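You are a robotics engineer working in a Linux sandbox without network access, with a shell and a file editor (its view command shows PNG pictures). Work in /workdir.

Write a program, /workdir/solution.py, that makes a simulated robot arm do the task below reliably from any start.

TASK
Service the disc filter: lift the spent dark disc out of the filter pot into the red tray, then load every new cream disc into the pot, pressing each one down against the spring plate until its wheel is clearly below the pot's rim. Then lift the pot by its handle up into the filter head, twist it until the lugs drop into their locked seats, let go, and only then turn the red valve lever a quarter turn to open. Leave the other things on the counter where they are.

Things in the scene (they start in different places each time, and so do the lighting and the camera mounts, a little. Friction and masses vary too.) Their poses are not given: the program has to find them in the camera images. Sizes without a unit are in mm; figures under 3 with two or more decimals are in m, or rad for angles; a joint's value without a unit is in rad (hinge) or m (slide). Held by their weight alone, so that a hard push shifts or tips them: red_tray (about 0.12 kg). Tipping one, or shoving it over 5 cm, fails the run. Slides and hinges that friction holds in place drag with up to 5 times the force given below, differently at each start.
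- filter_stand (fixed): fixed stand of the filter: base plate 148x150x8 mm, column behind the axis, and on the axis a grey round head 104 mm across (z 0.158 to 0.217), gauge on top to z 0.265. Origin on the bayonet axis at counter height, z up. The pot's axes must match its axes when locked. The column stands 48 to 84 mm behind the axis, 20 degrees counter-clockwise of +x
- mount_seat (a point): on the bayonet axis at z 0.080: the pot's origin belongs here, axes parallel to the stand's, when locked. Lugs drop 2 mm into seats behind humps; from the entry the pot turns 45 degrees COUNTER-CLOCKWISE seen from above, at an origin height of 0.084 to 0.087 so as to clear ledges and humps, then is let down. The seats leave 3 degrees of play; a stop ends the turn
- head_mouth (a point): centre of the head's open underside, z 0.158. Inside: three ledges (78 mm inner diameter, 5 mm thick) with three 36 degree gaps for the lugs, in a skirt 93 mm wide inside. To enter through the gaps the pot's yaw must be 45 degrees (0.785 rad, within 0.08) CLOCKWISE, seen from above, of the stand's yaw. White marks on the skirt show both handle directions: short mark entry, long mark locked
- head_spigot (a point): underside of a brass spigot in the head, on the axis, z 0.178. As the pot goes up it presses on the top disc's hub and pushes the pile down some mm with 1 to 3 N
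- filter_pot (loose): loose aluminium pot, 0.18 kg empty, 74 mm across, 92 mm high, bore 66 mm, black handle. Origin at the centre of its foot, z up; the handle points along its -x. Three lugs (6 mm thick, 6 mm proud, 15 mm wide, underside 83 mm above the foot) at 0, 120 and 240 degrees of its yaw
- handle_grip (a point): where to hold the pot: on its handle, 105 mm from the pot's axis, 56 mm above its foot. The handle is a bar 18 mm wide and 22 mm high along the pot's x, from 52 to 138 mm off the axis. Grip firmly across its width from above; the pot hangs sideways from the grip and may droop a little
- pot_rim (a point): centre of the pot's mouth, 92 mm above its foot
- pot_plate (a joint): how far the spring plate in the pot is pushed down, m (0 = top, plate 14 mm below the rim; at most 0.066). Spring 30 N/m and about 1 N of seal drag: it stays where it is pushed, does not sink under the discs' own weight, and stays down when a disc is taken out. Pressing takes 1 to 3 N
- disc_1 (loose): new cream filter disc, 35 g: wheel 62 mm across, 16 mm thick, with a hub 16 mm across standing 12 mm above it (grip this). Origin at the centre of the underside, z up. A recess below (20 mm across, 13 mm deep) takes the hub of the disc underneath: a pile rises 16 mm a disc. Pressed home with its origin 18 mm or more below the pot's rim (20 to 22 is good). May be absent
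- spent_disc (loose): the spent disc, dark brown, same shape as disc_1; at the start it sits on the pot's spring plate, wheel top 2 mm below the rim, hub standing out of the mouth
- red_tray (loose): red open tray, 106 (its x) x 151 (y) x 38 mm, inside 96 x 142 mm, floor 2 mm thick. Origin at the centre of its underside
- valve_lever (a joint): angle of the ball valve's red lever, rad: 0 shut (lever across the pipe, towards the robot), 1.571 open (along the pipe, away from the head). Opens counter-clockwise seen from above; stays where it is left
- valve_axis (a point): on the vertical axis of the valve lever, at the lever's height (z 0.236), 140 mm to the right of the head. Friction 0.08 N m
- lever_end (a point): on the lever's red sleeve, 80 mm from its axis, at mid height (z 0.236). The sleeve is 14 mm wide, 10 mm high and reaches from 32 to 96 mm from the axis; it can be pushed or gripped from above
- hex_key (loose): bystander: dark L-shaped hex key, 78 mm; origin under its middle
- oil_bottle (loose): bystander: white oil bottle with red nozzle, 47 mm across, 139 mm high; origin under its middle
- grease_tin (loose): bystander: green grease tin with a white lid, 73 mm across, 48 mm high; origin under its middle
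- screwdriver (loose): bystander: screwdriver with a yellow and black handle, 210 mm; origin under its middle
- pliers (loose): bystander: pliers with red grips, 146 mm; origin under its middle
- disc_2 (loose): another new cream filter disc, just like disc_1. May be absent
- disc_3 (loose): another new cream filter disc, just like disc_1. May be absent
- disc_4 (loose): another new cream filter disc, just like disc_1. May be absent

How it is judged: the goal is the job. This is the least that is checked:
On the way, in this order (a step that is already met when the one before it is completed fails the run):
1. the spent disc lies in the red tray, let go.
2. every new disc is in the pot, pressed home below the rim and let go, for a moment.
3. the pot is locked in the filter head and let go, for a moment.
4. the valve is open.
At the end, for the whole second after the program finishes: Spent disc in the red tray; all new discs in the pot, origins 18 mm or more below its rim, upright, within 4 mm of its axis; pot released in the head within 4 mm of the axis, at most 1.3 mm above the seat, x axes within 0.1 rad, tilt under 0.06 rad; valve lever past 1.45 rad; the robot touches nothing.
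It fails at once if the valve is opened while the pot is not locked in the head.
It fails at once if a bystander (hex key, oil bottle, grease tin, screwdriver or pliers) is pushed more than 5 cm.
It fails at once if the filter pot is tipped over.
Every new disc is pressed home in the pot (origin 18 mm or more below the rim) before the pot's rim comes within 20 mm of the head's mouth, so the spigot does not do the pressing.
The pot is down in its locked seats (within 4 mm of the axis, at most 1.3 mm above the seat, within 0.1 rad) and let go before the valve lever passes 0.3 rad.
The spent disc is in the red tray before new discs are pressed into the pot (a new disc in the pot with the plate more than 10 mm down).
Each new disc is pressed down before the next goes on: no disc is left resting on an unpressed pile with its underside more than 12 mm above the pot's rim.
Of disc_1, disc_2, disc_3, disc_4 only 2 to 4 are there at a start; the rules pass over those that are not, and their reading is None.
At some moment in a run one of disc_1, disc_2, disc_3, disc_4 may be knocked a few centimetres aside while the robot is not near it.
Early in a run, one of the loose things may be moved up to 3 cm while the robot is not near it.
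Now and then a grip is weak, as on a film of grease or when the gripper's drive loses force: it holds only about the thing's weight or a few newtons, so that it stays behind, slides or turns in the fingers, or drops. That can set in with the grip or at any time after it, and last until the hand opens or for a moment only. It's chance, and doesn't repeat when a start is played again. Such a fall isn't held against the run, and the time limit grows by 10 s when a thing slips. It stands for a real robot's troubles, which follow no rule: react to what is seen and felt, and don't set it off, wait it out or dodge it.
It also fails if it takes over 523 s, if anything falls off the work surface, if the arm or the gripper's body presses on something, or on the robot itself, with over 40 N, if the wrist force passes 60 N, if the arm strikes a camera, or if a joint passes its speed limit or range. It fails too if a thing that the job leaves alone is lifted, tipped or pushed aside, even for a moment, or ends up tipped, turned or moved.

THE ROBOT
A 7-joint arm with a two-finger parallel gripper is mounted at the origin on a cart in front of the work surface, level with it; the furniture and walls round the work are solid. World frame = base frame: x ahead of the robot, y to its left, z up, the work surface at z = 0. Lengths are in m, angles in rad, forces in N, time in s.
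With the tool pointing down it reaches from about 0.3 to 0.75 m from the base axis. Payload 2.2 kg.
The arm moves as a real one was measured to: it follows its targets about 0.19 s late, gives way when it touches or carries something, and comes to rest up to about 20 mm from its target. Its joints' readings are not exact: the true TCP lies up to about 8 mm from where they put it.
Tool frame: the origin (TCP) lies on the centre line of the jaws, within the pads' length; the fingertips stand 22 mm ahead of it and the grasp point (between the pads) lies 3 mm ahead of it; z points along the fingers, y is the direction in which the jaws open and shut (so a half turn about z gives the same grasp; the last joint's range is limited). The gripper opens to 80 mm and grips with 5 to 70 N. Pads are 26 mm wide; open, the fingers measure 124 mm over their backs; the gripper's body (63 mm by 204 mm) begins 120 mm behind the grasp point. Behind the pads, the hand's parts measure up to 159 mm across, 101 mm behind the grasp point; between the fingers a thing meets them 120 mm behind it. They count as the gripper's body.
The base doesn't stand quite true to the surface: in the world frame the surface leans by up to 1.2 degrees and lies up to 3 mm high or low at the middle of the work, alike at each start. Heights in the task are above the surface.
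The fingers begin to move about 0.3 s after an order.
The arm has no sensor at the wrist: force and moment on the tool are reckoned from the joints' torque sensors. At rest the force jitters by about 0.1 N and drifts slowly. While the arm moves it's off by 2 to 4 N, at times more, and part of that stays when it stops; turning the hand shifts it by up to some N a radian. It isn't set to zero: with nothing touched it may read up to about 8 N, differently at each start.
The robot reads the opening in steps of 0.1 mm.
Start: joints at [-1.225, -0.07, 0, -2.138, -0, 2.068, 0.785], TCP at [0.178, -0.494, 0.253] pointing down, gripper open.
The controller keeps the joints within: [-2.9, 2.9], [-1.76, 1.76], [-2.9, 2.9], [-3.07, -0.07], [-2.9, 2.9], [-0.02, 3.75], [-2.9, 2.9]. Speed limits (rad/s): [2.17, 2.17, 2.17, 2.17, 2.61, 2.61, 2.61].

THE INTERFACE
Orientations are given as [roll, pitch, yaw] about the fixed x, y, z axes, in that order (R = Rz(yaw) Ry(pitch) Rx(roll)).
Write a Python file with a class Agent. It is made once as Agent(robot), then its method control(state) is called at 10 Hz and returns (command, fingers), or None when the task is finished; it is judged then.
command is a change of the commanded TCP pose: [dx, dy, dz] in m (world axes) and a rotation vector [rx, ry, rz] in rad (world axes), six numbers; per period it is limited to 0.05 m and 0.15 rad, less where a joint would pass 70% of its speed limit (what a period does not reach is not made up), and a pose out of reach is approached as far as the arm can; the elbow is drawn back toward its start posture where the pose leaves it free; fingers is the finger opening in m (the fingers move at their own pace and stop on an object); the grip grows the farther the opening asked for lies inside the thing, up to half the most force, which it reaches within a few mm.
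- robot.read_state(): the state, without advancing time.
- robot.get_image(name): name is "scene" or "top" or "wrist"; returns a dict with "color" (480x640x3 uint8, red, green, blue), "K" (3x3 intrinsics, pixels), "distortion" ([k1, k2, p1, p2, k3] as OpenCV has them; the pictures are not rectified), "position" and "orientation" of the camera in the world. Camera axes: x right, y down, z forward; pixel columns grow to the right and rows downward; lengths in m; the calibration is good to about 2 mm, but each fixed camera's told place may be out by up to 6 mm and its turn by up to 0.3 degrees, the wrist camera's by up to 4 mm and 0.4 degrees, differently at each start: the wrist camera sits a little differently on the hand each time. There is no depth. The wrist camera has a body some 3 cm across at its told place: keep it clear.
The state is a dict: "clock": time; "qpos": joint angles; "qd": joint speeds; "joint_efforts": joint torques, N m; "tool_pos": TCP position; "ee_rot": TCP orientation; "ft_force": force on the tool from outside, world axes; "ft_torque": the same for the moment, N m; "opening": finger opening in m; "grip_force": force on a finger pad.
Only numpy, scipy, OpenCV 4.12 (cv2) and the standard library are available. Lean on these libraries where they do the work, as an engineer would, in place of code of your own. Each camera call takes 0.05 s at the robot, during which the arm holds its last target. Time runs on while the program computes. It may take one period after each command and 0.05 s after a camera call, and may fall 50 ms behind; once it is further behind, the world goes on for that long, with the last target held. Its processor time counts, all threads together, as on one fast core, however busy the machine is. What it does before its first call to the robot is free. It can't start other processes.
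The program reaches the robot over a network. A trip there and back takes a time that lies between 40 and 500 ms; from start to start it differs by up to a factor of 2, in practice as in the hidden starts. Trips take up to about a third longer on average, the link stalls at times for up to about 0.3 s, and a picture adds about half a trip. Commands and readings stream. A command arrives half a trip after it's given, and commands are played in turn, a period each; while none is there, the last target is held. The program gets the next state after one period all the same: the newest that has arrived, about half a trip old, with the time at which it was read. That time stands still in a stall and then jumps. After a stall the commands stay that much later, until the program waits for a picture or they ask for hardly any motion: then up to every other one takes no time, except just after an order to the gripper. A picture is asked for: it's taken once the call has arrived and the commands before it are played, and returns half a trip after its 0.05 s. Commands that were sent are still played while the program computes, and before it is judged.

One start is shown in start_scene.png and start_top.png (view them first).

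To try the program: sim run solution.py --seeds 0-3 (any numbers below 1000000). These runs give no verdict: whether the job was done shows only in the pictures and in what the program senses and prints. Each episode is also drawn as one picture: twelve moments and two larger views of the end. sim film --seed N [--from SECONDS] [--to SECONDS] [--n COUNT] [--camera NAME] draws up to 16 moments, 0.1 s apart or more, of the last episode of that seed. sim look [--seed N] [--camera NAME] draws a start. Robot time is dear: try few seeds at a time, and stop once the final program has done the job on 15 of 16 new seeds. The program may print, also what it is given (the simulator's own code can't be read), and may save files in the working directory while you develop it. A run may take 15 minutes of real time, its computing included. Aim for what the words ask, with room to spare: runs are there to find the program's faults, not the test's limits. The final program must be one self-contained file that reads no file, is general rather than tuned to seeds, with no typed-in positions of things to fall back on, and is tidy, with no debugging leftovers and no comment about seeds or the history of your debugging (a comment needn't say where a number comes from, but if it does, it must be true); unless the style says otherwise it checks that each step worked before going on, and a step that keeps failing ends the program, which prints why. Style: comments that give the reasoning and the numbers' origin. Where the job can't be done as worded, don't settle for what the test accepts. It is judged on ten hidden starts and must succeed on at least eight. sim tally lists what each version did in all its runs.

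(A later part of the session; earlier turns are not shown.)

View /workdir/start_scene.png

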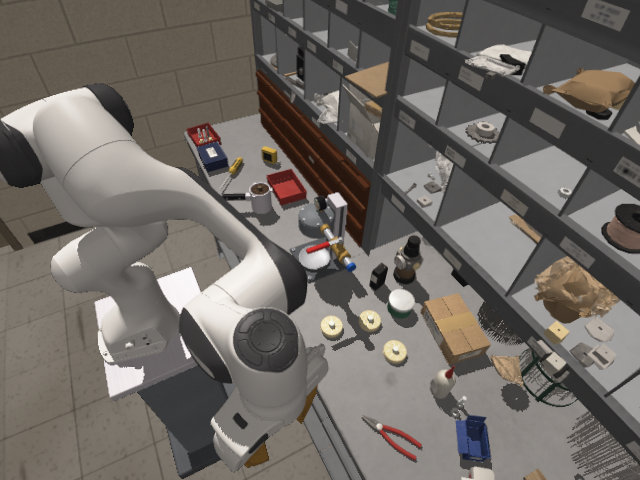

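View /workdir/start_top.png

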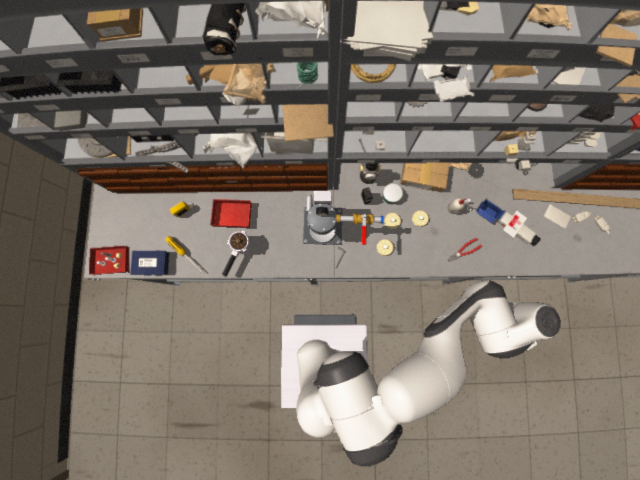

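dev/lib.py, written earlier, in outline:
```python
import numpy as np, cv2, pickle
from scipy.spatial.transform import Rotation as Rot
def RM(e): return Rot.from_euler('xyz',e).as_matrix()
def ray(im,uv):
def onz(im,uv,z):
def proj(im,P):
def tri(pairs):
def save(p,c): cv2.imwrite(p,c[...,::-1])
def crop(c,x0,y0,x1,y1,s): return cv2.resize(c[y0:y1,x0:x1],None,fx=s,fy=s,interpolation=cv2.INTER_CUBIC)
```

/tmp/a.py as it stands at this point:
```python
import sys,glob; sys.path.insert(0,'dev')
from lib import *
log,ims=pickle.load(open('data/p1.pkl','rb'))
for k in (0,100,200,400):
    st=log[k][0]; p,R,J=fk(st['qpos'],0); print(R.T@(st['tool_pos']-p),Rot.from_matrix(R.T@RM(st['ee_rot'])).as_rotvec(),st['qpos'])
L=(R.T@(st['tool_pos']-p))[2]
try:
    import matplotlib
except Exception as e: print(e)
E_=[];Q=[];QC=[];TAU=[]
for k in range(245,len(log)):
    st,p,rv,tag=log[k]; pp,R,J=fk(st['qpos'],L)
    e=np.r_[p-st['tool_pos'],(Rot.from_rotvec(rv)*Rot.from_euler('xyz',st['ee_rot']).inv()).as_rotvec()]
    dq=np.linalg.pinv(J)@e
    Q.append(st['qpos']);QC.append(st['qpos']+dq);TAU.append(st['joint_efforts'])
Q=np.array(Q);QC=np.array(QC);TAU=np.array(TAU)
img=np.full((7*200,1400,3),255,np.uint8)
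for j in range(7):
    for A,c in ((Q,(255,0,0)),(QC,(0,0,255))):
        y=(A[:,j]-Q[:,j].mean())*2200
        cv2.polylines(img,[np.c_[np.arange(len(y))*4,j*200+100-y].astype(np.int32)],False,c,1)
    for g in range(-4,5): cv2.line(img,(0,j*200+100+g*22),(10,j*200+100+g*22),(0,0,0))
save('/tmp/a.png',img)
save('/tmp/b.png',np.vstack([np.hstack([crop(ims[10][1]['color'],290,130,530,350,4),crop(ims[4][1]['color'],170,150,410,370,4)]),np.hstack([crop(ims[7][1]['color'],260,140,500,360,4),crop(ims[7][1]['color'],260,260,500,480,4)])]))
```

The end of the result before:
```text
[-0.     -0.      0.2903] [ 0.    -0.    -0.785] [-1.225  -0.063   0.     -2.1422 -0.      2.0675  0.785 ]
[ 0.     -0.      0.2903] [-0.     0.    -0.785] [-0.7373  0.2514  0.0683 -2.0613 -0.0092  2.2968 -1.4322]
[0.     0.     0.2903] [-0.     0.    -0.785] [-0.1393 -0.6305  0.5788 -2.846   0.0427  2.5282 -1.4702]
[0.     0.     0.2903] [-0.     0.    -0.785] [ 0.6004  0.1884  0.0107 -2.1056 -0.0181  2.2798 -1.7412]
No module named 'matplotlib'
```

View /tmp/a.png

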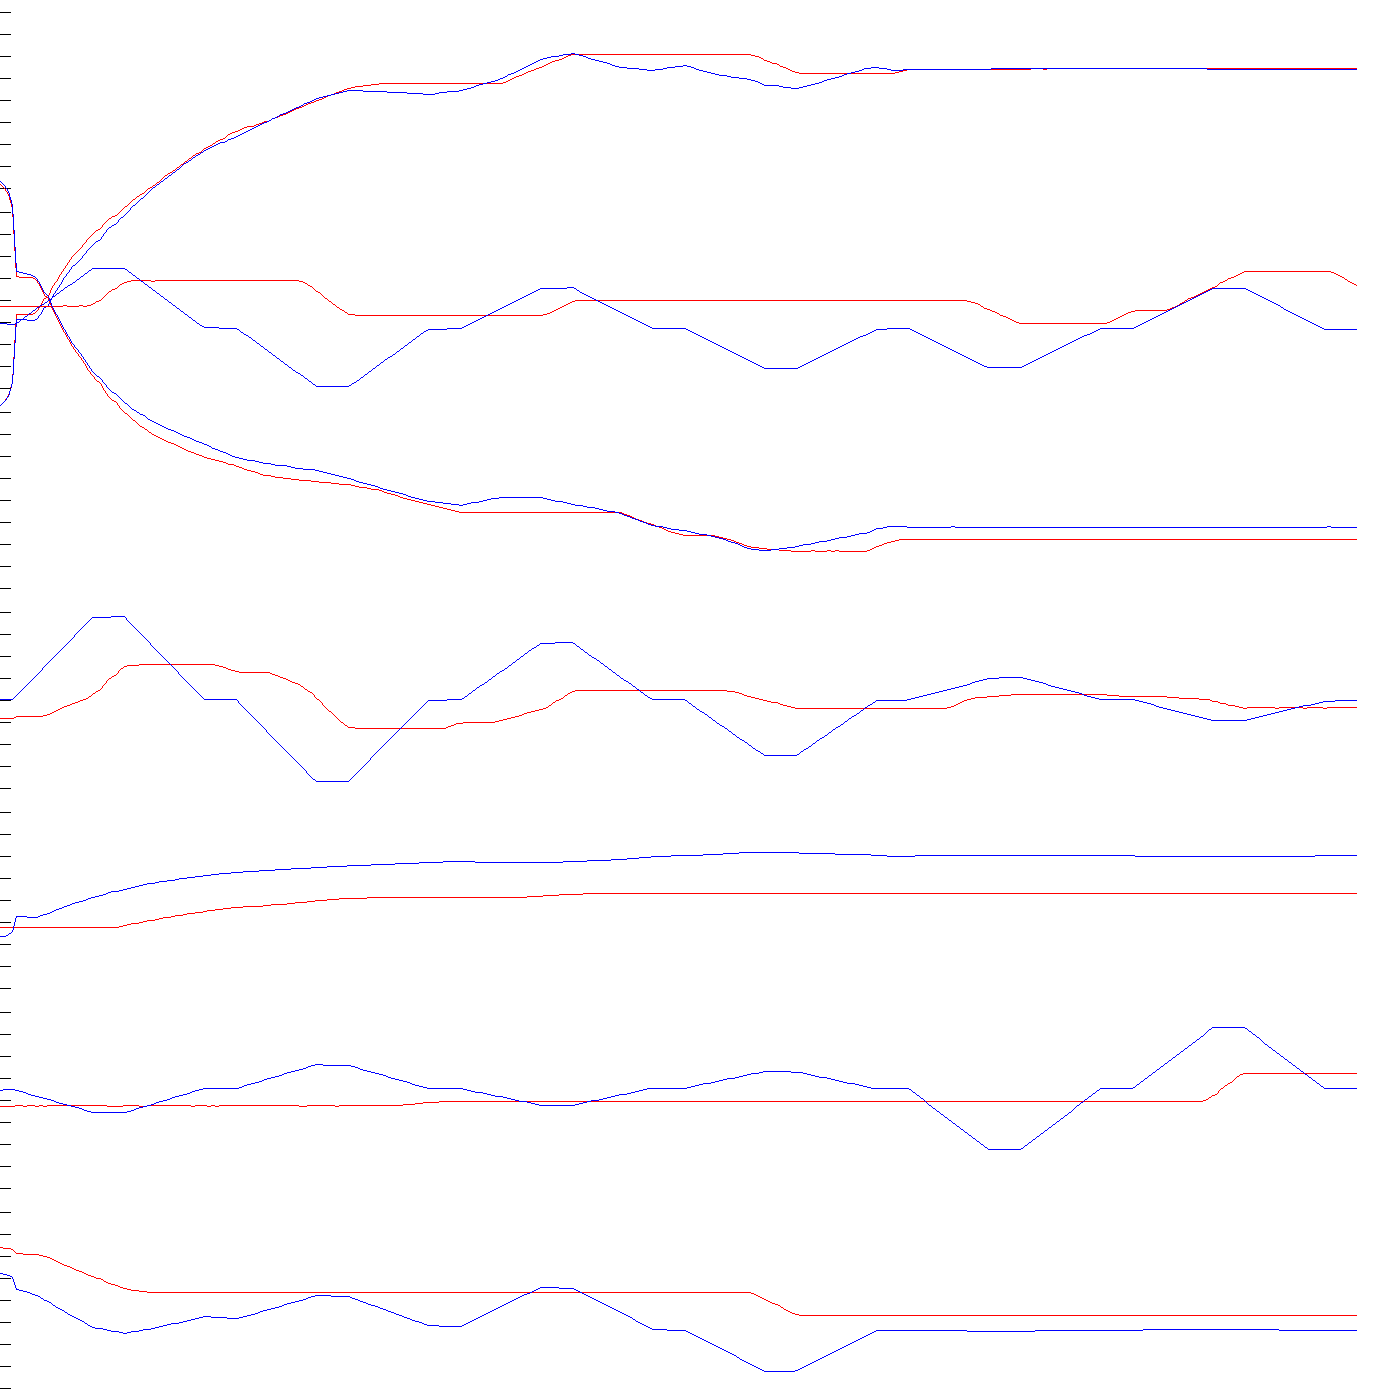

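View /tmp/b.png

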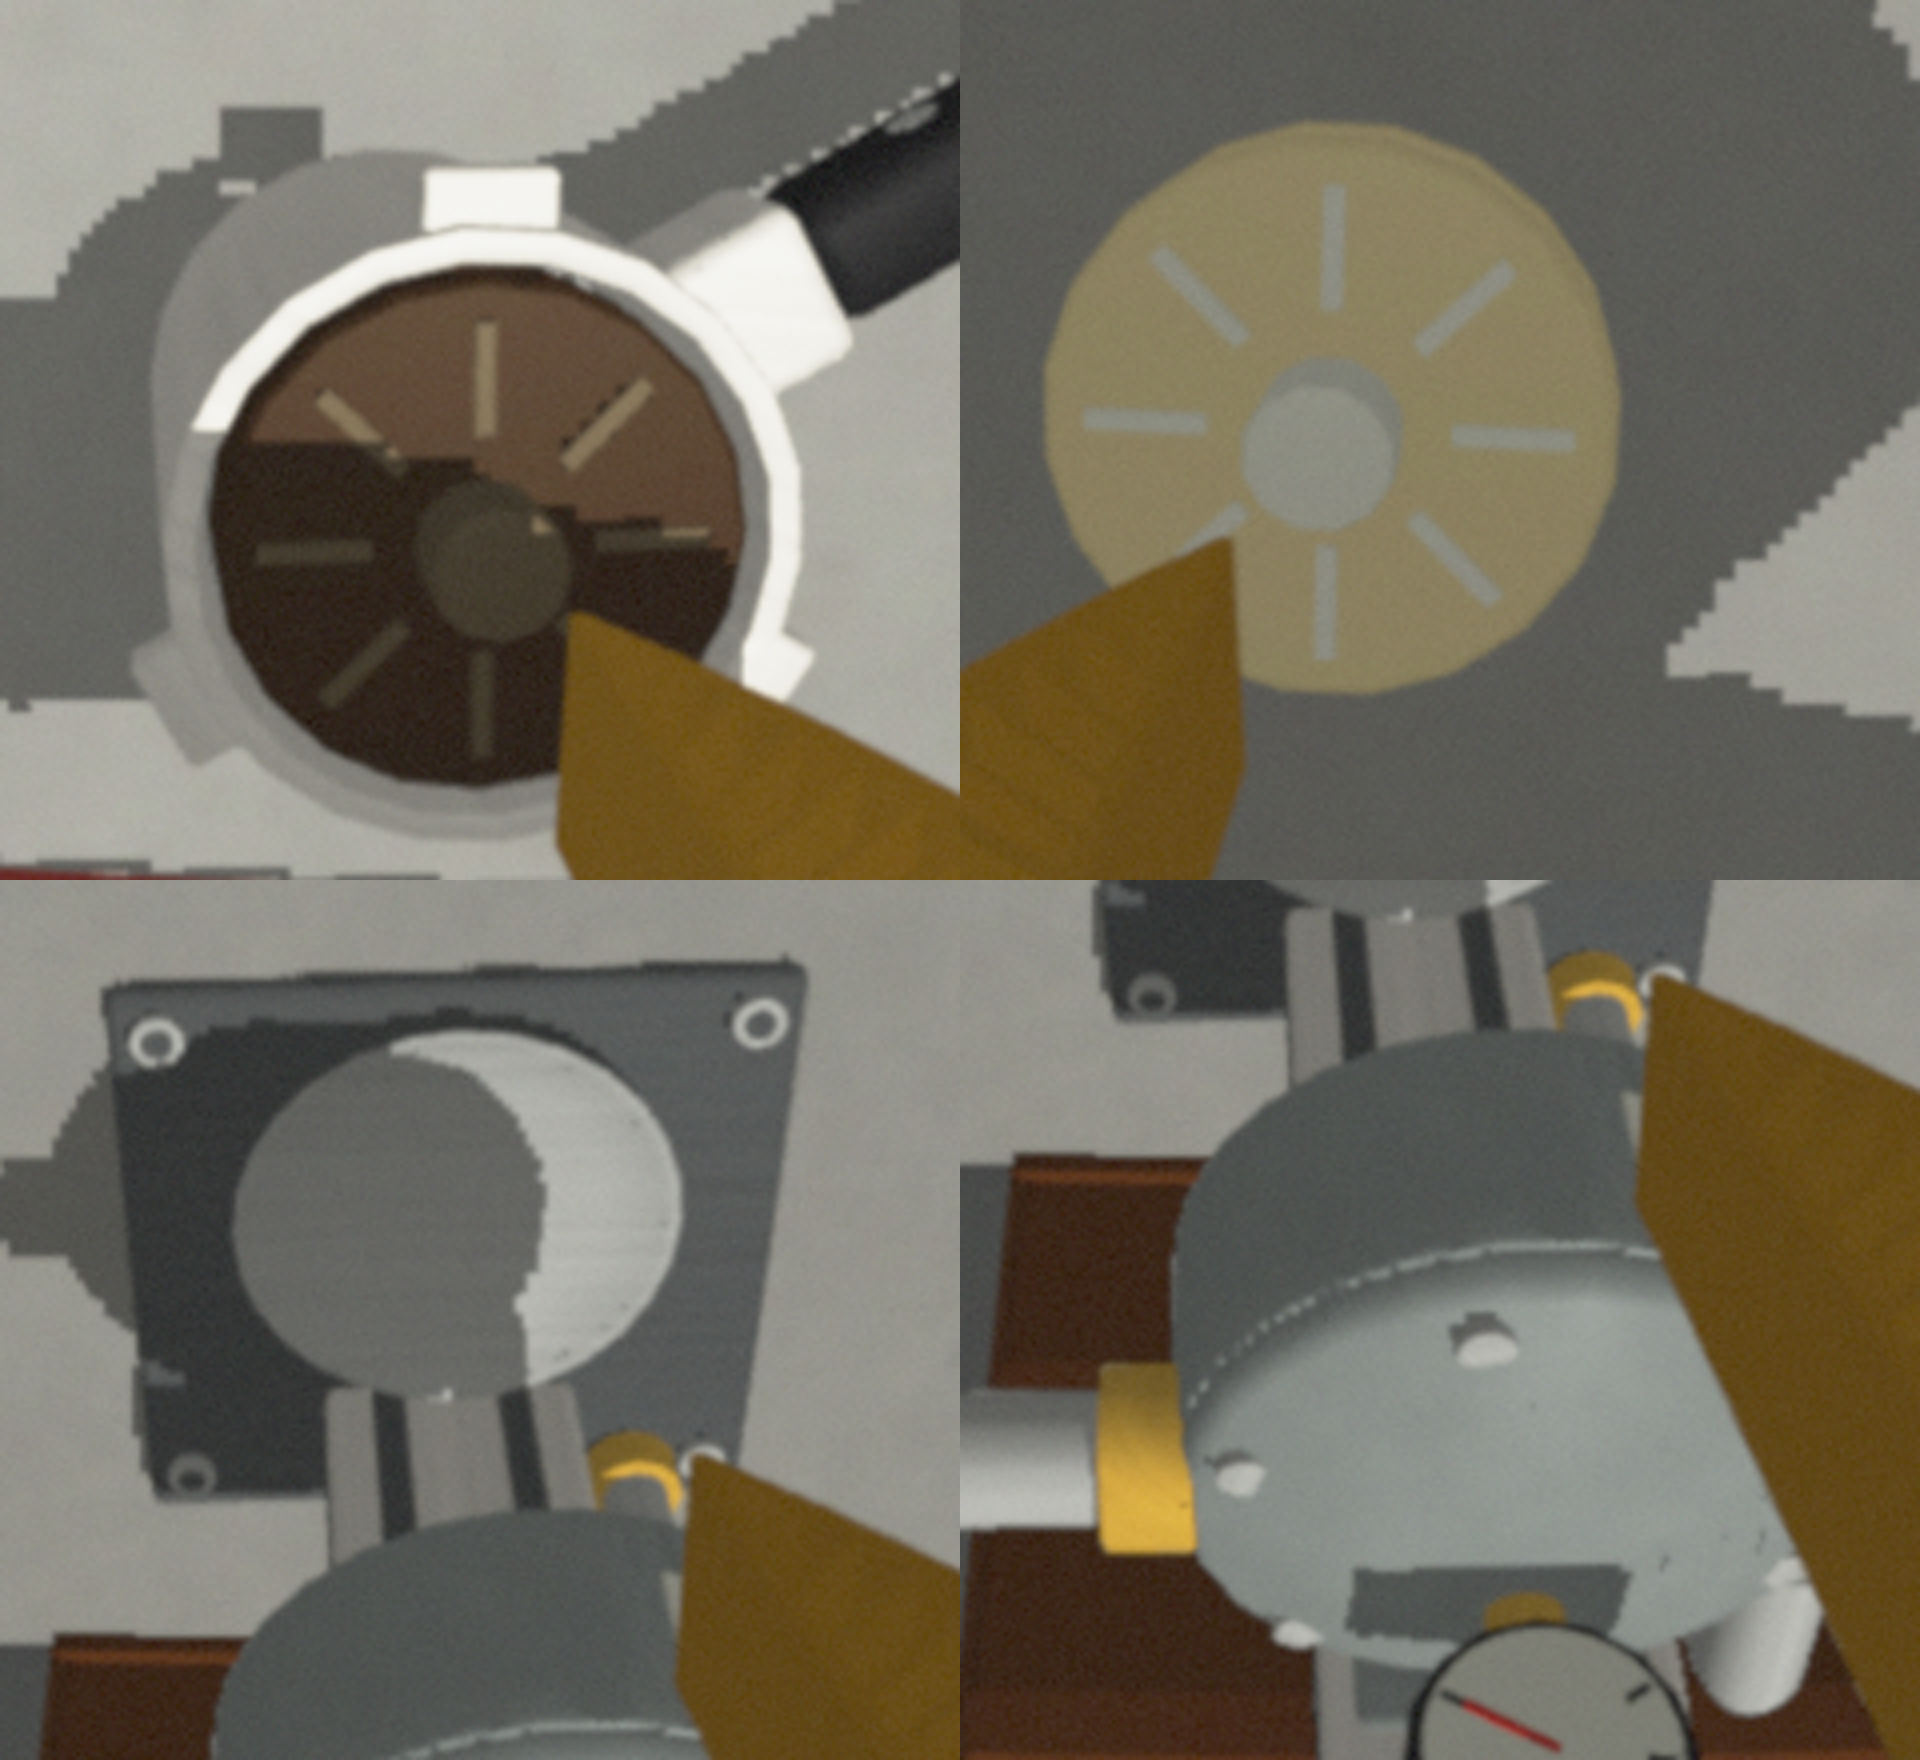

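```bash
cd /workdir; cat > dev/fitarm.py <<'E'
import sys,glob; sys.path.insert(0,'dev')
from lib import *
from scipy.optimize import least_squares
log,ims=pickle.load(open('data/p1.pkl','rb'))
L=.2903; q0=np.array([-1.225,-0.07,0,-2.138,0,2.068,0.785]); Rt=RM([0,0,-.785])
print(fk(q0,L)[0])
t=np.array([l[0]['clock'] for l in log]); Q=np.array([l[0]['qpos'] for l in log])
# issue times: 0.1 per tick plus gaps
gap=np.diff(t)>0.55
ti=np.zeros(len(t)); seg=np.r_[0,np.cumsum(gap)]
for s_ in np.unique(seg):
    i=np.where(seg==s_)[0]; ti[i]=0.1*i+np.median(t[i]-0.1*i)
def cmds(al):
    c=q0.copy();C=[]
    p0,R0,_=fk(q0,L); 
    for k,(st,p,rv,tag) in enumerate(log):
        for it in range(2):
            pp,R,J=fk(c,L); e=np.r_[p+p0-[0.178,-0.494,0.253]-pp,Rot.from_matrix(Rot.from_rotvec(rv).as_matrix()@(R@Rt).T).as_rotvec()]
            Ji=np.linalg.pinv(J); n=1 if k==0 else max(1,(ti[k]-ti[k-1])/.1)
            c=c+Ji@e+(it==0)*al*n*(np.eye(7)-Ji@J)@(q0-c)
        C.append(c)
    return np.array(C)
def sim(C,x):
    b,d,tau,dl=x[:7],x[7:14],x[14:21],x[21]
    T=np.arange(0,t[-1]+.1,.025); Ci=np.array([np.interp(T-dl,ti,C[:,j]) for j in range(7)]).T
    q=Q[0].copy();O=[]
    for c in Ci:
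        e=c-b-q; q=q+np.sign(e)*np.maximum(abs(e)-d,0)*np.minimum(.025/tau,1); O.append(q)
    O=np.array(O); return np.array([np.interp(t,T,O[:,j]) for j in range(7)]).T
for al in (.015,.02,.025,.03):
    C=cmds(al); print(al,(C-Q)[[62,90,147,165,246,300,340,400,580],2])
C=cmds(.02)
w=1/(1+20*np.abs(np.array([l[0]['qd'] for l in log])).max(1))[:,None]
r=least_squares(lambda x:((sim(C,x)-Q)*w).ravel(),np.r_[np.zeros(7),np.ones(7)*.01,np.ones(7)*.15,.5],loss='soft_l1',f_scale=.001,diff_step=1e-3,x_scale=np.r_[np.ones(14)*.01,np.ones(8)*.1],max_nfev=30)
print(r.x[:7],r.x[7:14],r.x[14:],sep='\n'); E=sim(C,r.x)-Q
for k in list(range(0,250,15))+list(range(250,580,15)): print(k,(E[k]*1e3).round(1),((C-Q)[k]*1e3).round(1))
E
python3 dev/fitarm.py
```

```text
[ 0.178  -0.494   0.2531]
0.015 [0.0438 0.1754 0.2033 0.2022 0.6531 0.9921 1.0919 1.1283 1.1871]
0.02 [0.0433 0.1905 0.1751 0.1568 0.6792 1.0415 1.1356 1.1505 1.1896]
0.025 [0.0428 0.2046 0.145  0.1197 0.7228 1.0803 1.163  1.1599 1.19  ]
0.03 [0.0425 0.2178 0.1153 0.0906 0.7695 1.1067 1.1785 1.1633 1.1901]
[-0.7121  0.096   0.6076  0.0152 -0.1164 -0.0532  0.1821]
[0.3501 0.1543 0.6123 0.0194 0.3674 0.049  0.1597]
[0.1337 0.0125 0.6926 0.1559 0.5423 0.0219 0.1801 0.6627]
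0 [67.7  0.   0.   0.   0.   4.7 -3.1] [ 0.  -7.  -0.   4.2  0.   0.5 -0. ]
15 [362.   -0.    0.1   0.    0.    4.7 -22.3] [ 0.  -7.   0.   4.2  0.   0.5 -0. ]
30 [362.4  -0.    0.1   0.   -0.    4.6 -24.7] [  18.3  -22.9   11.7    2.     1.1  -13.2 -106.7]
45 [347.3  37.1 -47.5  -2.   -0.   54.    3.3] [  91.1  -34.9   51.    67.1   15.7  -95.2 -516.4]
60 [313.4  45.7 -81.7 -12.8  -0.   75.2 -30.9] [-44.6  -3.   43.3  26.7  18.4 -27.4 -39.5]
75 [285.2   1.6 -68.4  -2.9   0.   42.5  -7.5] [ -29.6  191.7  124.5  -16.8  -22.4  224.6 -503.6]
90 [ 224.4 -240.6  -91.4   -2.2    9.3    8.8    3.5] [-182.3   11.1  190.5   20.   -65.6    4.1   24. ]
105 [ 208.7 -237.   -48.1   -1.5   10.1   -0.    28.5] [-280.    18.1  286.9   20.7 -198.7   -7.2  115.5]
120 [196.9 -44.8 -49.8 -25.7  10.   71.6  97.3] [-435.3 -376.3  434.5  -19.8   89.5 -333.8 -454.5]
135 [132.8 -14.3 -62.1 -13.3   1.4  86.  -88.3] [-111.1 -221.5  333.3 -155.3  165.3  -30.5 -444.2]
150 [ 143.3   -0.4 -104.2   -0.5  -35.8   80.2 -132.5] [-140.5  -32.3  155.9    1.4   71.4  -13.2  -28.9]
165 [ 154.5  -83.5 -226.3  -11.7  -58.1   80.2 -383.7] [-178.4   -7.7  156.8   28.2   58.4   -6.2  -29.1]
180 [ 218.4  -24.7 -147.2   29.2  -60.1   33.4 -402.1] [-55.3 -72.5  65.  -45.5 105.2  38.5 -56.3]
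195 [ 387.9   12.9 -264.5    1.8  -60.1   36.1 -221.6] [ -97.3   92.2  299.9   39.5 -115.1   -4.4  686.3]
210 [ 445.7  -95.1 -523.4  -10.7   85.8   35.1 -283.3] [ 216.5  357.6 -107.   405.1   24.9 -214.8 -229.2]
225 [ 286.8 -169.3 -391.7   43.7   41.8   32.9  -55.6] [-166.    83.1  179.7  114.3   10.3  -69.4  -49.7]
240 [  65.3 -198.3 -160.4   -8.7   34.     1.7  -19. ] [-615.    63.5  638.3   13.8 -199.1  -10.4  123.2]
250 [  23.6 -167.4 -117.8   -9.4   34.     1.5  -16. ] [-754.7   97.5  785.3   19.4 -254.1  -21.6  162.6]
265 [  -6.2 -124.8  -81.3   -7.9   34.     1.5   -8.1] [-833.1  148.5  873.3   43.9 -313.5  -43.   200.5]
280 [-31.  -94.6 -50.2  -0.1  31.7   1.5   0.9] [-903.4  158.7  955.8   27.8 -349.4  -51.1  232.8]
295 [-50.2 -90.8 -36.9   0.3  27.1   1.5   1.5] [-973.   154.1 1026.2    0.3 -364.4  -45.9  251.2]
310 [-63.3 -87.4 -28.3   3.5  24.3   1.4   1.6] [-1021.3   160.5  1074.9    -8.3  -383.1   -46.8   267. ]
325 [-74.3 -80.8 -24.7  -3.3  21.9   1.4   1.6] [-1073.2   159.3  1124.8   -20.1  -388.8   -40.7   279.6]
340 [-81.4 -70.7 -20.8  -3.3  20.5   1.4   1.5] [-1085.3   196.4  1135.6     8.9  -419.5   -53.7   293.4]
355 [-81.3 -34.7 -13.   -3.4  20.5  -0.6   1.6] [-1078.9   225.2  1137.8    33.2  -446.6   -70.9   302.6]
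370 [-81.5 -17.2 -10.9  -1.9  20.5  -0.6   1.6] [-1064.2   242.8  1139.     43.6  -463.4   -80.3   321.2]
385 [-92.4   0.1 -10.9   8.8  14.4  -0.6   1.6] [-1057.3   253.9  1134.4    48.   -477.3   -88.5   336.9]
400 [-94.7   0.9 -10.7   9.3   6.7  -0.7   1.6] [-1089.3   241.3  1150.5    27.9  -473.2   -82.5   325. ]
415 [-94.6   0.9  -0.7   9.4   6.8  -0.7   1.6] [-1110.7   236.8  1173.1    17.7  -472.    -79.2   318.2]
430 [-94.6   0.9   3.1  10.9   6.8  -0.6   1.5] [-1146.4   226.4  1196.2     1.3  -466.5   -72.3   303.8]
445 [-91.1   0.9   6.7   5.1   6.7  -0.7  11.9] [-1153.2   225.8  1210.3     2.1  -468.4   -71.3   311.5]
460 [-92.7   0.9   6.6   4.9   6.7  -0.6  12. ] [-1120.6   243.1  1196.7    21.8  -482.2   -81.4   332.2]
475 [-94.7   0.9   1.3   5.   -0.1  -0.7  12. ] [-1117.4   244.9  1191.9    28.5  -482.1   -87.3   335.3]
490 [-94.7   3.    1.2  -0.2  -1.   -0.7  12. ] [-1134.8   233.3  1212.7    29.9  -464.3  -103.1   324.2]
505 [-94.9  11.5   1.3  -1.5  -1.   -3.   12. ] [-1131.7   244.7  1208.8    27.2  -468.2  -100.    326.6]
520 [-95.   11.5   1.3  -1.5  -1.   -3.   12. ] [-1115.    259.   1188.6    20.8  -486.6   -84.5   338.2]
535 [-95.    5.6   1.3  -0.6  -2.7  -3.   12. ] [-1107.3   260.   1179.3    19.1  -495.5   -77.5   343.8]
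550 [-95.1   5.4   1.3   2.4 -16.3  -8.5  12. ] [-1093.    260.1  1161.8    17.4  -511.9   -69.9   354. ]
565 [-95.1   4.6   1.3   4.6 -27.  -15.9  12.3] [-1103.4   246.5  1174.5    22.8  -501.2   -86.6   347.3]
/workdir/dev/fitarm.py:28: RuntimeWarning: overflow encountered in add
  e=c-b-q; q=q+np.sign(e)*np.maximum(abs(e)-d,0)*np.minimum(.025/tau,1); O.append(q)
/workdir/dev/fitarm.py:28: RuntimeWarning: overflow encountered in multiply
  e=c-b-q; q=q+np.sign(e)*np.maximum(abs(e)-d,0)*np.minimum(.025/tau,1); O.append(q)
```

```bash
cd /workdir; cat > /tmp/a.py <<'E'
import sys,glob; sys.path.insert(0,'dev')
from lib import *
log,ims=pickle.load(open('data/p1.pkl','rb'))
t=np.array([l[0]['clock'] for l in log]); Q=np.array([l[0]['qpos'] for l in log])
for k in list(range(30,300,6))+list(range(300,580,30)):
    p,R,J=fk(Q[k],.2903); n=np.linalg.svd(J)[2][-1]; n*=np.sign(n[2])
    v=(Q[k+3]-Q[k-3])/(t[k+3]-t[k-3])
    print(k,'%.1f'%t[k],Q[k].round(3),n.round(2),'%.4f  %.3f'%(n@v,n@v/(n[2]*Q[k,2])))
E
python3 /tmp/a.py
```

```text
30 4.2 [-1.225 -0.063 -0.    -2.142  0.     2.068  0.785] [-0.71  0.    0.7   0.    0.05 -0.   -0.04] -0.0006  27.816
36 4.8 [-1.214 -0.063  0.004 -2.142 -0.     2.068  0.734] [-0.71 -0.    0.7  -0.    0.05  0.   -0.04] -0.0106  -3.573
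42 5.3 [-1.161 -0.09   0.03  -2.142 -0.     2.045  0.479] [-0.71 -0.    0.7  -0.    0.07  0.   -0.05] -0.0246  -1.165
48 6.0 [-1.067 -0.13   0.061 -2.126 -0.     1.99   0.069] [-0.72 -0.01  0.69 -0.    0.1   0.   -0.08] -0.0366  -0.877
54 6.6 [-0.972 -0.138  0.079 -2.078  0.     1.935 -0.309] [-0.72 -0.01  0.68  0.    0.1  -0.   -0.08] -0.0451  -0.834
60 7.2 [-0.915 -0.138  0.082 -2.044  0.     1.904 -0.516] [-0.72 -0.01  0.68  0.    0.1  -0.   -0.08] -0.0194  -0.348
66 8.5 [-0.9   -0.138  0.072 -2.042 -0.     1.902 -0.531] [-0.72 -0.01  0.68 -0.    0.1   0.   -0.08] -0.0117  -0.237
72 9.1 [-0.89  -0.135  0.068 -2.042  0.     1.902 -0.561] [-0.72 -0.01  0.68  0.    0.1  -0.   -0.08] -0.0282  -0.604
78 9.7 [-0.824 -0.025  0.068 -2.068  0.     2.023 -0.88 ] [-0.71 -0.    0.7   0.    0.02 -0.   -0.01] -0.0675  -1.401
84 10.3 [-0.772  0.133  0.086 -2.074 -0.001  2.186 -1.27 ] [-0.69  0.01  0.71  0.   -0.12 -0.    0.08] -0.0571  -0.938
90 10.9 [-0.753  0.201  0.091 -2.061 -0.009  2.239 -1.422] [-0.68  0.01  0.7   0.   -0.18 -0.    0.12] -0.0143  -0.223
96 12.2 [-0.741  0.201  0.081 -2.06  -0.009  2.239 -1.424] [-0.68  0.01  0.7   0.   -0.18 -0.    0.12] -0.0174  -0.304
102 12.8 [-0.737  0.334  0.056 -2.063 -0.009  2.378 -1.443] [-0.64  0.01  0.66  0.   -0.32 -0.    0.21] -0.0339  -0.910
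108 14.1 [-0.729  0.406  0.041 -2.054 -0.01   2.441 -1.452] [-0.62  0.01  0.63  0.   -0.39 -0.    0.26] -0.0077  -0.302
114 14.7 [-0.728  0.406  0.04  -2.054 -0.01   2.441 -1.461] [-0.62  0.01  0.63  0.   -0.39 -0.    0.26] -0.0426  -1.687
120 15.3 [-0.726  0.218  0.05  -2.083 -0.01   2.296 -1.68 ] [-0.68  0.01  0.7   0.   -0.2  -0.    0.14] -0.0487  -1.402
126 15.9 [-0.719 -0.068  0.062 -2.103 -0.01   2.028 -1.995] [-0.71 -0.    0.7  -0.    0.05  0.   -0.04] 0.0027  0.062
132 16.4 [-0.705 -0.183  0.062 -2.089 -0.008  1.904 -2.142] [-0.72 -0.01  0.67 -0.    0.13  0.   -0.1 ] -0.0374  -0.903
138 17.1 [-0.579 -0.263  0.088 -2.162  0.013  1.886 -2.353] [-0.72 -0.02  0.65  0.    0.18 -0.   -0.15] -0.0696  -1.210
144 17.7 [-0.406 -0.367  0.131 -2.257  0.036  1.882 -2.582] [-0.71 -0.03  0.63  0.    0.24 -0.01 -0.2 ] -0.0693  -0.847
150 19.0 [-0.351 -0.376  0.104 -2.268  0.036  1.882 -2.612] [-0.71 -0.03  0.62  0.    0.24 -0.01 -0.21] -0.0272  -0.418
156 19.5 [-0.343 -0.376  0.102 -2.268  0.036  1.882 -2.612] [-0.71 -0.03  0.62  0.    0.24 -0.01 -0.21] -0.0751  -1.178
162 20.1 [-0.204 -0.336  0.214 -2.224  0.058  1.882 -2.395] [-0.72 -0.05  0.63  0.    0.22 -0.01 -0.19] -0.1048  -0.775
168 21.4 [-0.116 -0.288  0.178 -2.183  0.058  1.882 -2.331] [-0.72 -0.04  0.65  0.    0.19 -0.01 -0.16] -0.0559  -0.486
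174 22.0 [-0.102 -0.293  0.166 -2.2    0.058  1.917 -2.33 ] [-0.72 -0.03  0.65  0.    0.2  -0.01 -0.17] -0.0900  -0.841
180 22.6 [-0.025 -0.641  0.147 -2.784  0.061  2.483 -2.307] [-0.51 -0.04  0.54  0.01  0.54 -0.02 -0.39] -0.0317  -0.399
186 23.9 [-0.01  -0.68   0.129 -2.821  0.061  2.505 -2.304] [-0.48 -0.04  0.53  0.01  0.57 -0.02 -0.41] -0.0004  -0.006
192 24.5 [-0.008 -0.68   0.176 -2.836  0.061  2.519 -2.176] [-0.47 -0.05  0.53  0.01  0.57 -0.02 -0.41] -0.0553  -0.599
198 25.1 [-0.097 -0.656  0.469 -2.852  0.059  2.528 -1.675] [-0.44 -0.13  0.52  0.01  0.59 -0.02 -0.42] -0.0738  -0.304
204 26.5 [-0.107 -0.58   0.543 -2.828 -0.067  2.528 -1.32 ] [-0.46 -0.15  0.53 -0.01  0.56  0.02 -0.4 ] -0.1066  -0.368
210 27.1 [-0.087 -0.571  0.523 -2.823 -0.085  2.528 -1.314] [-0.47 -0.15  0.54 -0.01  0.56  0.03 -0.4 ] -0.1392  -0.493
216 27.7 [ 0.035 -0.428  0.464 -2.668 -0.094  2.445 -1.39 ] [-0.58 -0.12  0.6  -0.01  0.43  0.02 -0.32] -0.1745  -0.627
222 28.4 [ 0.206 -0.066  0.398 -2.244 -0.045  2.221 -1.648] [-0.71 -0.02  0.7  -0.    0.06  0.   -0.05] -0.2205  -0.791
228 29.8 [ 0.343  0.042  0.278 -2.119 -0.033  2.16  -1.707] [-0.7   0.01  0.71  0.   -0.04 -0.    0.03] -0.1025  -0.520
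234 30.4 [ 0.369  0.077  0.246 -2.119 -0.033  2.183 -1.71 ] [-0.7   0.01  0.71  0.   -0.07 -0.    0.05] -0.1061  -0.609
240 31.8 [ 0.441  0.186  0.16  -2.118 -0.033  2.277 -1.721] [-0.68  0.02  0.7   0.   -0.17 -0.    0.12] -0.0592  -0.528
246 32.4 [ 0.442  0.186  0.158 -2.118 -0.033  2.277 -1.721] [-0.68  0.02  0.7   0.   -0.17 -0.    0.12] -0.0431  -0.390
252 33.7 [ 0.482  0.186  0.118 -2.118 -0.033  2.278 -1.724] [-0.68  0.02  0.7   0.   -0.17 -0.    0.12] -0.0091  -0.111
258 34.3 [ 0.495  0.186  0.103 -2.116 -0.033  2.278 -1.726] [-0.68  0.01  0.7   0.   -0.17 -0.    0.12] -0.0450  -0.623
264 34.9 [ 0.51   0.186  0.084 -2.111 -0.033  2.278 -1.731] [-0.68  0.01  0.7   0.   -0.17 -0.    0.12] -0.0357  -0.609
270 35.5 [ 0.521  0.188  0.069 -2.105 -0.033  2.278 -1.735] [-0.68  0.01  0.7   0.   -0.17 -0.    0.12] -0.0282  -0.580
276 36.1 [ 0.531  0.197  0.056 -2.095 -0.033  2.278 -1.739] [-0.68  0.01  0.7   0.   -0.18 -0.    0.12] -0.0228  -0.579
282 36.8 [ 0.539  0.197  0.048 -2.094 -0.03   2.278 -1.741] [-0.68  0.01  0.7   0.   -0.18 -0.    0.13] -0.0183  -0.550
288 37.3 [ 0.547  0.197  0.042 -2.094 -0.029  2.278 -1.741] [-0.68  0.01  0.7   0.   -0.18 -0.    0.13] -0.0157  -0.533
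294 38.0 [ 0.555  0.197  0.037 -2.094 -0.027  2.278 -1.741] [-0.68  0.01  0.7   0.   -0.18 -0.    0.13] -0.0130  -0.499
300 38.5 [ 0.562  0.197  0.034 -2.095 -0.025  2.278 -1.741] [-0.68  0.    0.7   0.   -0.18 -0.    0.13] -0.0112  -0.474
330 41.5 [ 0.584  0.184  0.024 -2.12  -0.021  2.278 -1.741] [-0.68  0.    0.7   0.   -0.17 -0.    0.12] -0.0061  -0.364
360 44.5 [ 0.587  0.182  0.011 -2.121 -0.02   2.28  -1.741] [-0.68  0.    0.7   0.   -0.17 -0.    0.12] -0.0013  -0.162
390 47.5 [ 0.6    0.188  0.011 -2.106 -0.018  2.28  -1.741] [-0.68  0.    0.7   0.   -0.17 -0.    0.12] -0.0006  -0.083
420 50.5 [ 0.6    0.188  0.    -2.106 -0.018  2.28  -1.741] [-0.68  0.    0.7   0.   -0.17 -0.    0.12] 0.0001  0.334
450 53.5 [ 0.592  0.188 -0.007 -2.114 -0.018  2.28  -1.752] [-0.68 -0.    0.7   0.   -0.17 -0.    0.12] 0.0001  -0.027
480 56.5 [ 0.594  0.188 -0.001 -2.114 -0.018  2.28  -1.752] [-0.68 -0.    0.7   0.   -0.17 -0.    0.12] 0.0001  -0.151
510 59.5 [ 0.594  0.178 -0.001 -2.107 -0.018  2.28  -1.752] [-0.68 -0.    0.7   0.   -0.16 -0.    0.11] -0.0000  0.025
540 62.5 [ 0.594  0.187 -0.001 -2.109 -0.018  2.28  -1.752] [-0.68 -0.    0.7   0.   -0.17 -0.    0.12] -0.0000  0.046
570 65.5 [ 0.594  0.202 -0.001 -2.114 -0.018  2.293 -1.752] [-0.68 -0.    0.7   0.   -0.19 -0.    0.13] 0.0001  -0.105
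```

```bash
cd /workdir; python3 - <<'E'
s=open('dev/fitarm.py').read()
s=s.replace("(np.eye(7)-Ji@J)@(q0-c)","(np.eye(7)-Ji@J)@(W*(q0-c))").replace("def cmds(al):","def cmds(al,W):")
i=s.index("for al in"); j=s.index("w=1/")
s=s[:i]+'''for W in ([0,0,1,0,0,0,0],[0,0,1,0,1,0,0],[0,1,1,1,1,1,0]):
  for al in (.04,.05,.06,.07):
    C=cmds(al,np.array(W)); print(W,al,(C-Q)[[62,90,147,165,183,204,246,270,300,340,400,580],2])
'''+"C=cmds(float(sys.argv[1]),np.array(eval(sys.argv[2])))\n"+s[j:]
open('dev/fitarm.py','w').write(s)
E
python3 dev/fitarm.py .05 [0,0,1,0,0,0,0]
```

```text
[ 0.178  -0.494   0.2531]
[0, 0, 1, 0, 0, 0, 0] 0.04 [ 0.0029  0.0128  0.0252  0.0432  0.0587  0.0117  0.0185  0.0193  0.0189  0.0041 -0.004   0.0016]
[0, 0, 1, 0, 0, 0, 0] 0.05 [-0.0053 -0.0026  0.0064  0.012   0.0267 -0.058  -0.05   -0.0252 -0.0094 -0.011  -0.0095  0.0013]
[0, 0, 1, 0, 0, 0, 0] 0.06 [-0.0126 -0.015  -0.0079 -0.0129  0.002  -0.1169 -0.0924 -0.0483 -0.0221 -0.0168 -0.0112  0.0013]
[0, 0, 1, 0, 0, 0, 0] 0.07 [-0.0192 -0.0252 -0.0193 -0.0333 -0.0174 -0.1676 -0.1187 -0.0603 -0.0277 -0.019  -0.0118  0.0013]
[0, 0, 1, 0, 1, 0, 0] 0.04 [ 0.0022  0.0104  0.0149  0.0267  0.0212 -0.0251  0.0004  0.0066  0.0102 -0.0006 -0.0059  0.0015]
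[0, 0, 1, 0, 1, 0, 0] 0.05 [-0.0061 -0.0051 -0.0033 -0.0038 -0.0067 -0.0726 -0.0557 -0.0299 -0.0126 -0.0126 -0.0101  0.0013]
[0, 0, 1, 0, 1, 0, 0] 0.06 [-0.0135 -0.0175 -0.0171 -0.028  -0.0264 -0.1086 -0.0912 -0.0493 -0.023  -0.0173 -0.0114  0.0013]
[0, 0, 1, 0, 1, 0, 0] 0.07 [-0.0202 -0.0276 -0.0281 -0.0478 -0.0407 -0.137  -0.1143 -0.0598 -0.0278 -0.0192 -0.0119  0.0012]
[0, 1, 1, 1, 1, 1, 0] 0.04 [ 0.0017  0.0087  0.0077  0.0135  0.0116 -0.0732 -0.0232 -0.007   0.0021 -0.0045 -0.0072  0.0014]
[0, 1, 1, 1, 1, 1, 0] 0.05 [-0.0067 -0.0068 -0.0105 -0.0168 -0.0162 -0.1294 -0.0752 -0.0392 -0.0173 -0.0145 -0.0106  0.0013]
[0, 1, 1, 1, 1, 1, 0] 0.06 [-0.0141 -0.0192 -0.0244 -0.0407 -0.036  -0.1734 -0.1069 -0.0554 -0.0256 -0.0181 -0.0116  0.0013]
[0, 1, 1, 1, 1, 1, 0] 0.07 [-0.0208 -0.0293 -0.0354 -0.0601 -0.0504 -0.2088 -0.1265 -0.0637 -0.0293 -0.0196 -0.012   0.0012]
[ 0.0002 -0.0131  0.008   0.0002  0.001  -0.0031 -0.0093]
[0.0082 0.0187 0.0127 0.0227 0.0179 0.019  0.0138]
[0.0086 0.1442 0.3582 0.1541 0.3436 0.1207 0.1415 0.6173]
0 [0. 0. 0. 0. 0. 0. 0.] [ 0.  -7.  -0.   4.2  0.   0.5 -0. ]
15 [-0.  -0.   0.1  0.   0.  -0.   0. ] [ 0.  -7.   0.   4.2  0.   0.5 -0. ]
30 [-0.1 -0.   0.1  0.  -0.  -0.1  0. ] [  18.7  -22.9   11.4    2.     1.1  -13.2 -106.6]
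45 [  4.4  14.8 -26.8  -2.   -0.   -4.   -5.3] [ 106.9  -34.7   36.    67.1   13.3  -95.1 -514.5]
60 [-18.4  20.1 -10.8   0.3  -0.   -3.6   1.9] [  3.1  -2.3  -1.6  26.7  11.8 -27.3 -34.3]
75 [ 2.1 -3.1 -0.7  8.8  0.   3.9  5.8] [  65.   190.3   27.7  -16.8  -11.1  224.7 -511.7]
90 [-19.2  -2.7  -4.9  15.7  -0.1 -10.5  17.3] [  3.4   3.8  -2.6  19.5 -13.8   5.9 -11.5]
105 [ -4.5 -18.2  10.8  16.4  -1.  -14.8  18.8] [  6.9  -4.7  -7.3  16.8 -14.7   5.3  -7.8]
120 [-13.4 -11.7  -4.2 -14.4  -1.1  13.7  17.3] [  -1.9 -357.7   23.6  -20.4   21.1 -331.1 -401.5]
135 [-4.8 -4.9 -5.7 -3.9 -1.8 11.6  2.2] [ 178.2 -190.3   85.3 -158.    59.4  -18.6 -352.5]
150 [-37.3   2.1  26.   16.2   6.8  11.8  -9.6] [  1.4 -21.3  33.8   0.5  20.1  -8.9  15.7]
165 [-59.7  -4.6   6.7   0.7   3.1  11.8 -10.5] [-15.2   7.3  12.   27.2  11.9  -2.    9.4]
180 [-31.8 -12.1  42.2  23.7  31.9  -0.7 -19.8] [-11.  -67.4  16.4 -46.8  49.5  42.6 -16.5]
195 [-100.     3.9   40.1   20.4   34.2   12.2  166. ] [-151.3   71.5  362.5   39.2  -45.6   -3.7  636.6]
210 [29.3  8.9 -4.   4.1 -0.1  5.8 24.7] [ 212.6  357.3 -103.2  405.1   26.1 -214.8 -230.1]
225 [ 11.4  56.4  19.8  66.   -9.4 -39.3 -24. ] [ 92.5  77.5 -81.9 114.3  25.8 -69.1 -60.9]
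240 [  2.9 -13.2   8.2   3.   -0.9  -8.2  10.1] [ 34.8  -8.7 -34.8   8.8   4.2   7.8 -17.8]
250 [ 15.4 -13.2 -10.2   2.3  -0.9  -8.2   3.5] [ 38.   -6.9 -39.3  11.7  15.    6.6 -23.5]
265 [11.6 -2.7 -8.8 -3.7 -0.9 -8.3  1.2] [ 26.5  12.9 -30.4  32.7  20.2  -1.5 -28.1]
280 [ 2.2 -0.2 -1.5 -0.8  0.8 -8.2  0.7] [ 17.3  -0.  -14.7  14.5  22.   -0.9 -21.4]
295 [-0.5 -0.2  0.2 -0.8 -0.4 -8.3  1. ] [ 14.5 -20.1  -9.5 -13.9  20.1   7.3 -13.8]
310 [-1.2 -0.1  0.6  2.4 -0.8 -8.1  1.1] [ 12.4 -29.5  -7.9 -23.6  19.2  10.9 -10.8]
325 [ 0.2 -1.7 -0.8 -1.3 -1.6 -0.9  1.1] [ 13.2 -42.1  -7.7 -35.7  18.   18.1  -3.1]
340 [ 0.4 -0.5 -1.3 -1.  -1.9  2.2  1. ] [  8.3 -21.8 -11.   -8.8  17.8  14.   -9. ]
355 [ 0.4 -0.5 -0.9 -1.  -0.6  0.1  1.1] [  6.5  -5.8  -8.7  13.3  18.9   5.7 -16.8]
370 [ 0.9 -0.5 -2.  -4.8  0.1  0.1  1.1] [13.4  3.3 -4.9 22.4 18.5  2.1 -7.9]
385 [ 0.   1.1 -2.  -0.7 -1.3  0.1  1.1] [10.3  9.1 -4.1 25.8 16.9 -1.7  0.9]
400 [ 0.1  0.2 -1.8 -1.2 -1.7  0.1  1.1] [  3.2  -5.4  -9.5   6.   17.8   2.8 -10.4]
415 [ 0.2  0.2  3.4 -1.2 -0.6  0.1  1. ] [ -1.2 -12.6  -2.   -4.1  18.5   5.7 -17.8]
430 [ 0.1  0.2  5.1  0.4 -0.1  0.2 -0.7] [ -9.8 -25.3  -2.1 -20.1  19.3  10.7 -30.7]
445 [ 2.6  0.2  5.3  1.9  0.5  0.1 -2.5] [ -5.8 -29.7   1.8 -19.5  19.2  12.3 -24.7]
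460 [ 1.9  0.2  5.3  1.7  0.5  0.1 -2.5] [  1.6 -16.3   7.8  -0.9  17.9   7.2 -10.5]
475 [-0.   0.2 -0.1  1.8  0.5  0.1 -2.5] [  2.5 -15.3   3.1   5.8  17.7   1.5  -6.9]
490 [-0.1  2.3 -0.1 -3.4  0.5  0.1 -2.5] [  3.  -26.1   2.5   8.6  17.9 -19.4  -7. ]
505 [-0.2 10.7 -0.1 -4.7  0.5 -0.1 -2.5] [  3.3 -15.2   2.1   5.6  17.9 -15.2  -7.1]
520 [-0.3 10.8 -0.1 -4.7  0.5 -0.1 -2.5] [ 3.4 -2.1  1.8 -2.3 18.   5.8 -7.1]
535 [-0.4  4.9 -0.  -3.7  0.5 -0.1 -2.5] [ 3.6 -1.7  1.6 -4.7 18.1 15.5 -7.1]
550 [-0.4 -7.8 -0.  -0.8  0.5  5.3 -2.5] [ 3.7 -2.4  1.5 -7.8 18.1 28.  -7.1]
565 [ -0.4 -13.   -0.    1.4   0.5   4.7  -2.5] [  3.7 -16.    1.4  -1.5  18.1   8.1  -7.2]
/workdir/dev/fitarm.py:28: RuntimeWarning: overflow encountered in add
  e=c-b-q; q=q+np.sign(e)*np.maximum(abs(e)-d,0)*np.minimum(.025/tau,1); O.append(q)
/workdir/dev/fitarm.py:28: RuntimeWarning: overflow encountered in multiply
  e=c-b-q; q=q+np.sign(e)*np.maximum(abs(e)-d,0)*np.minimum(.025/tau,1); O.append(q)
```

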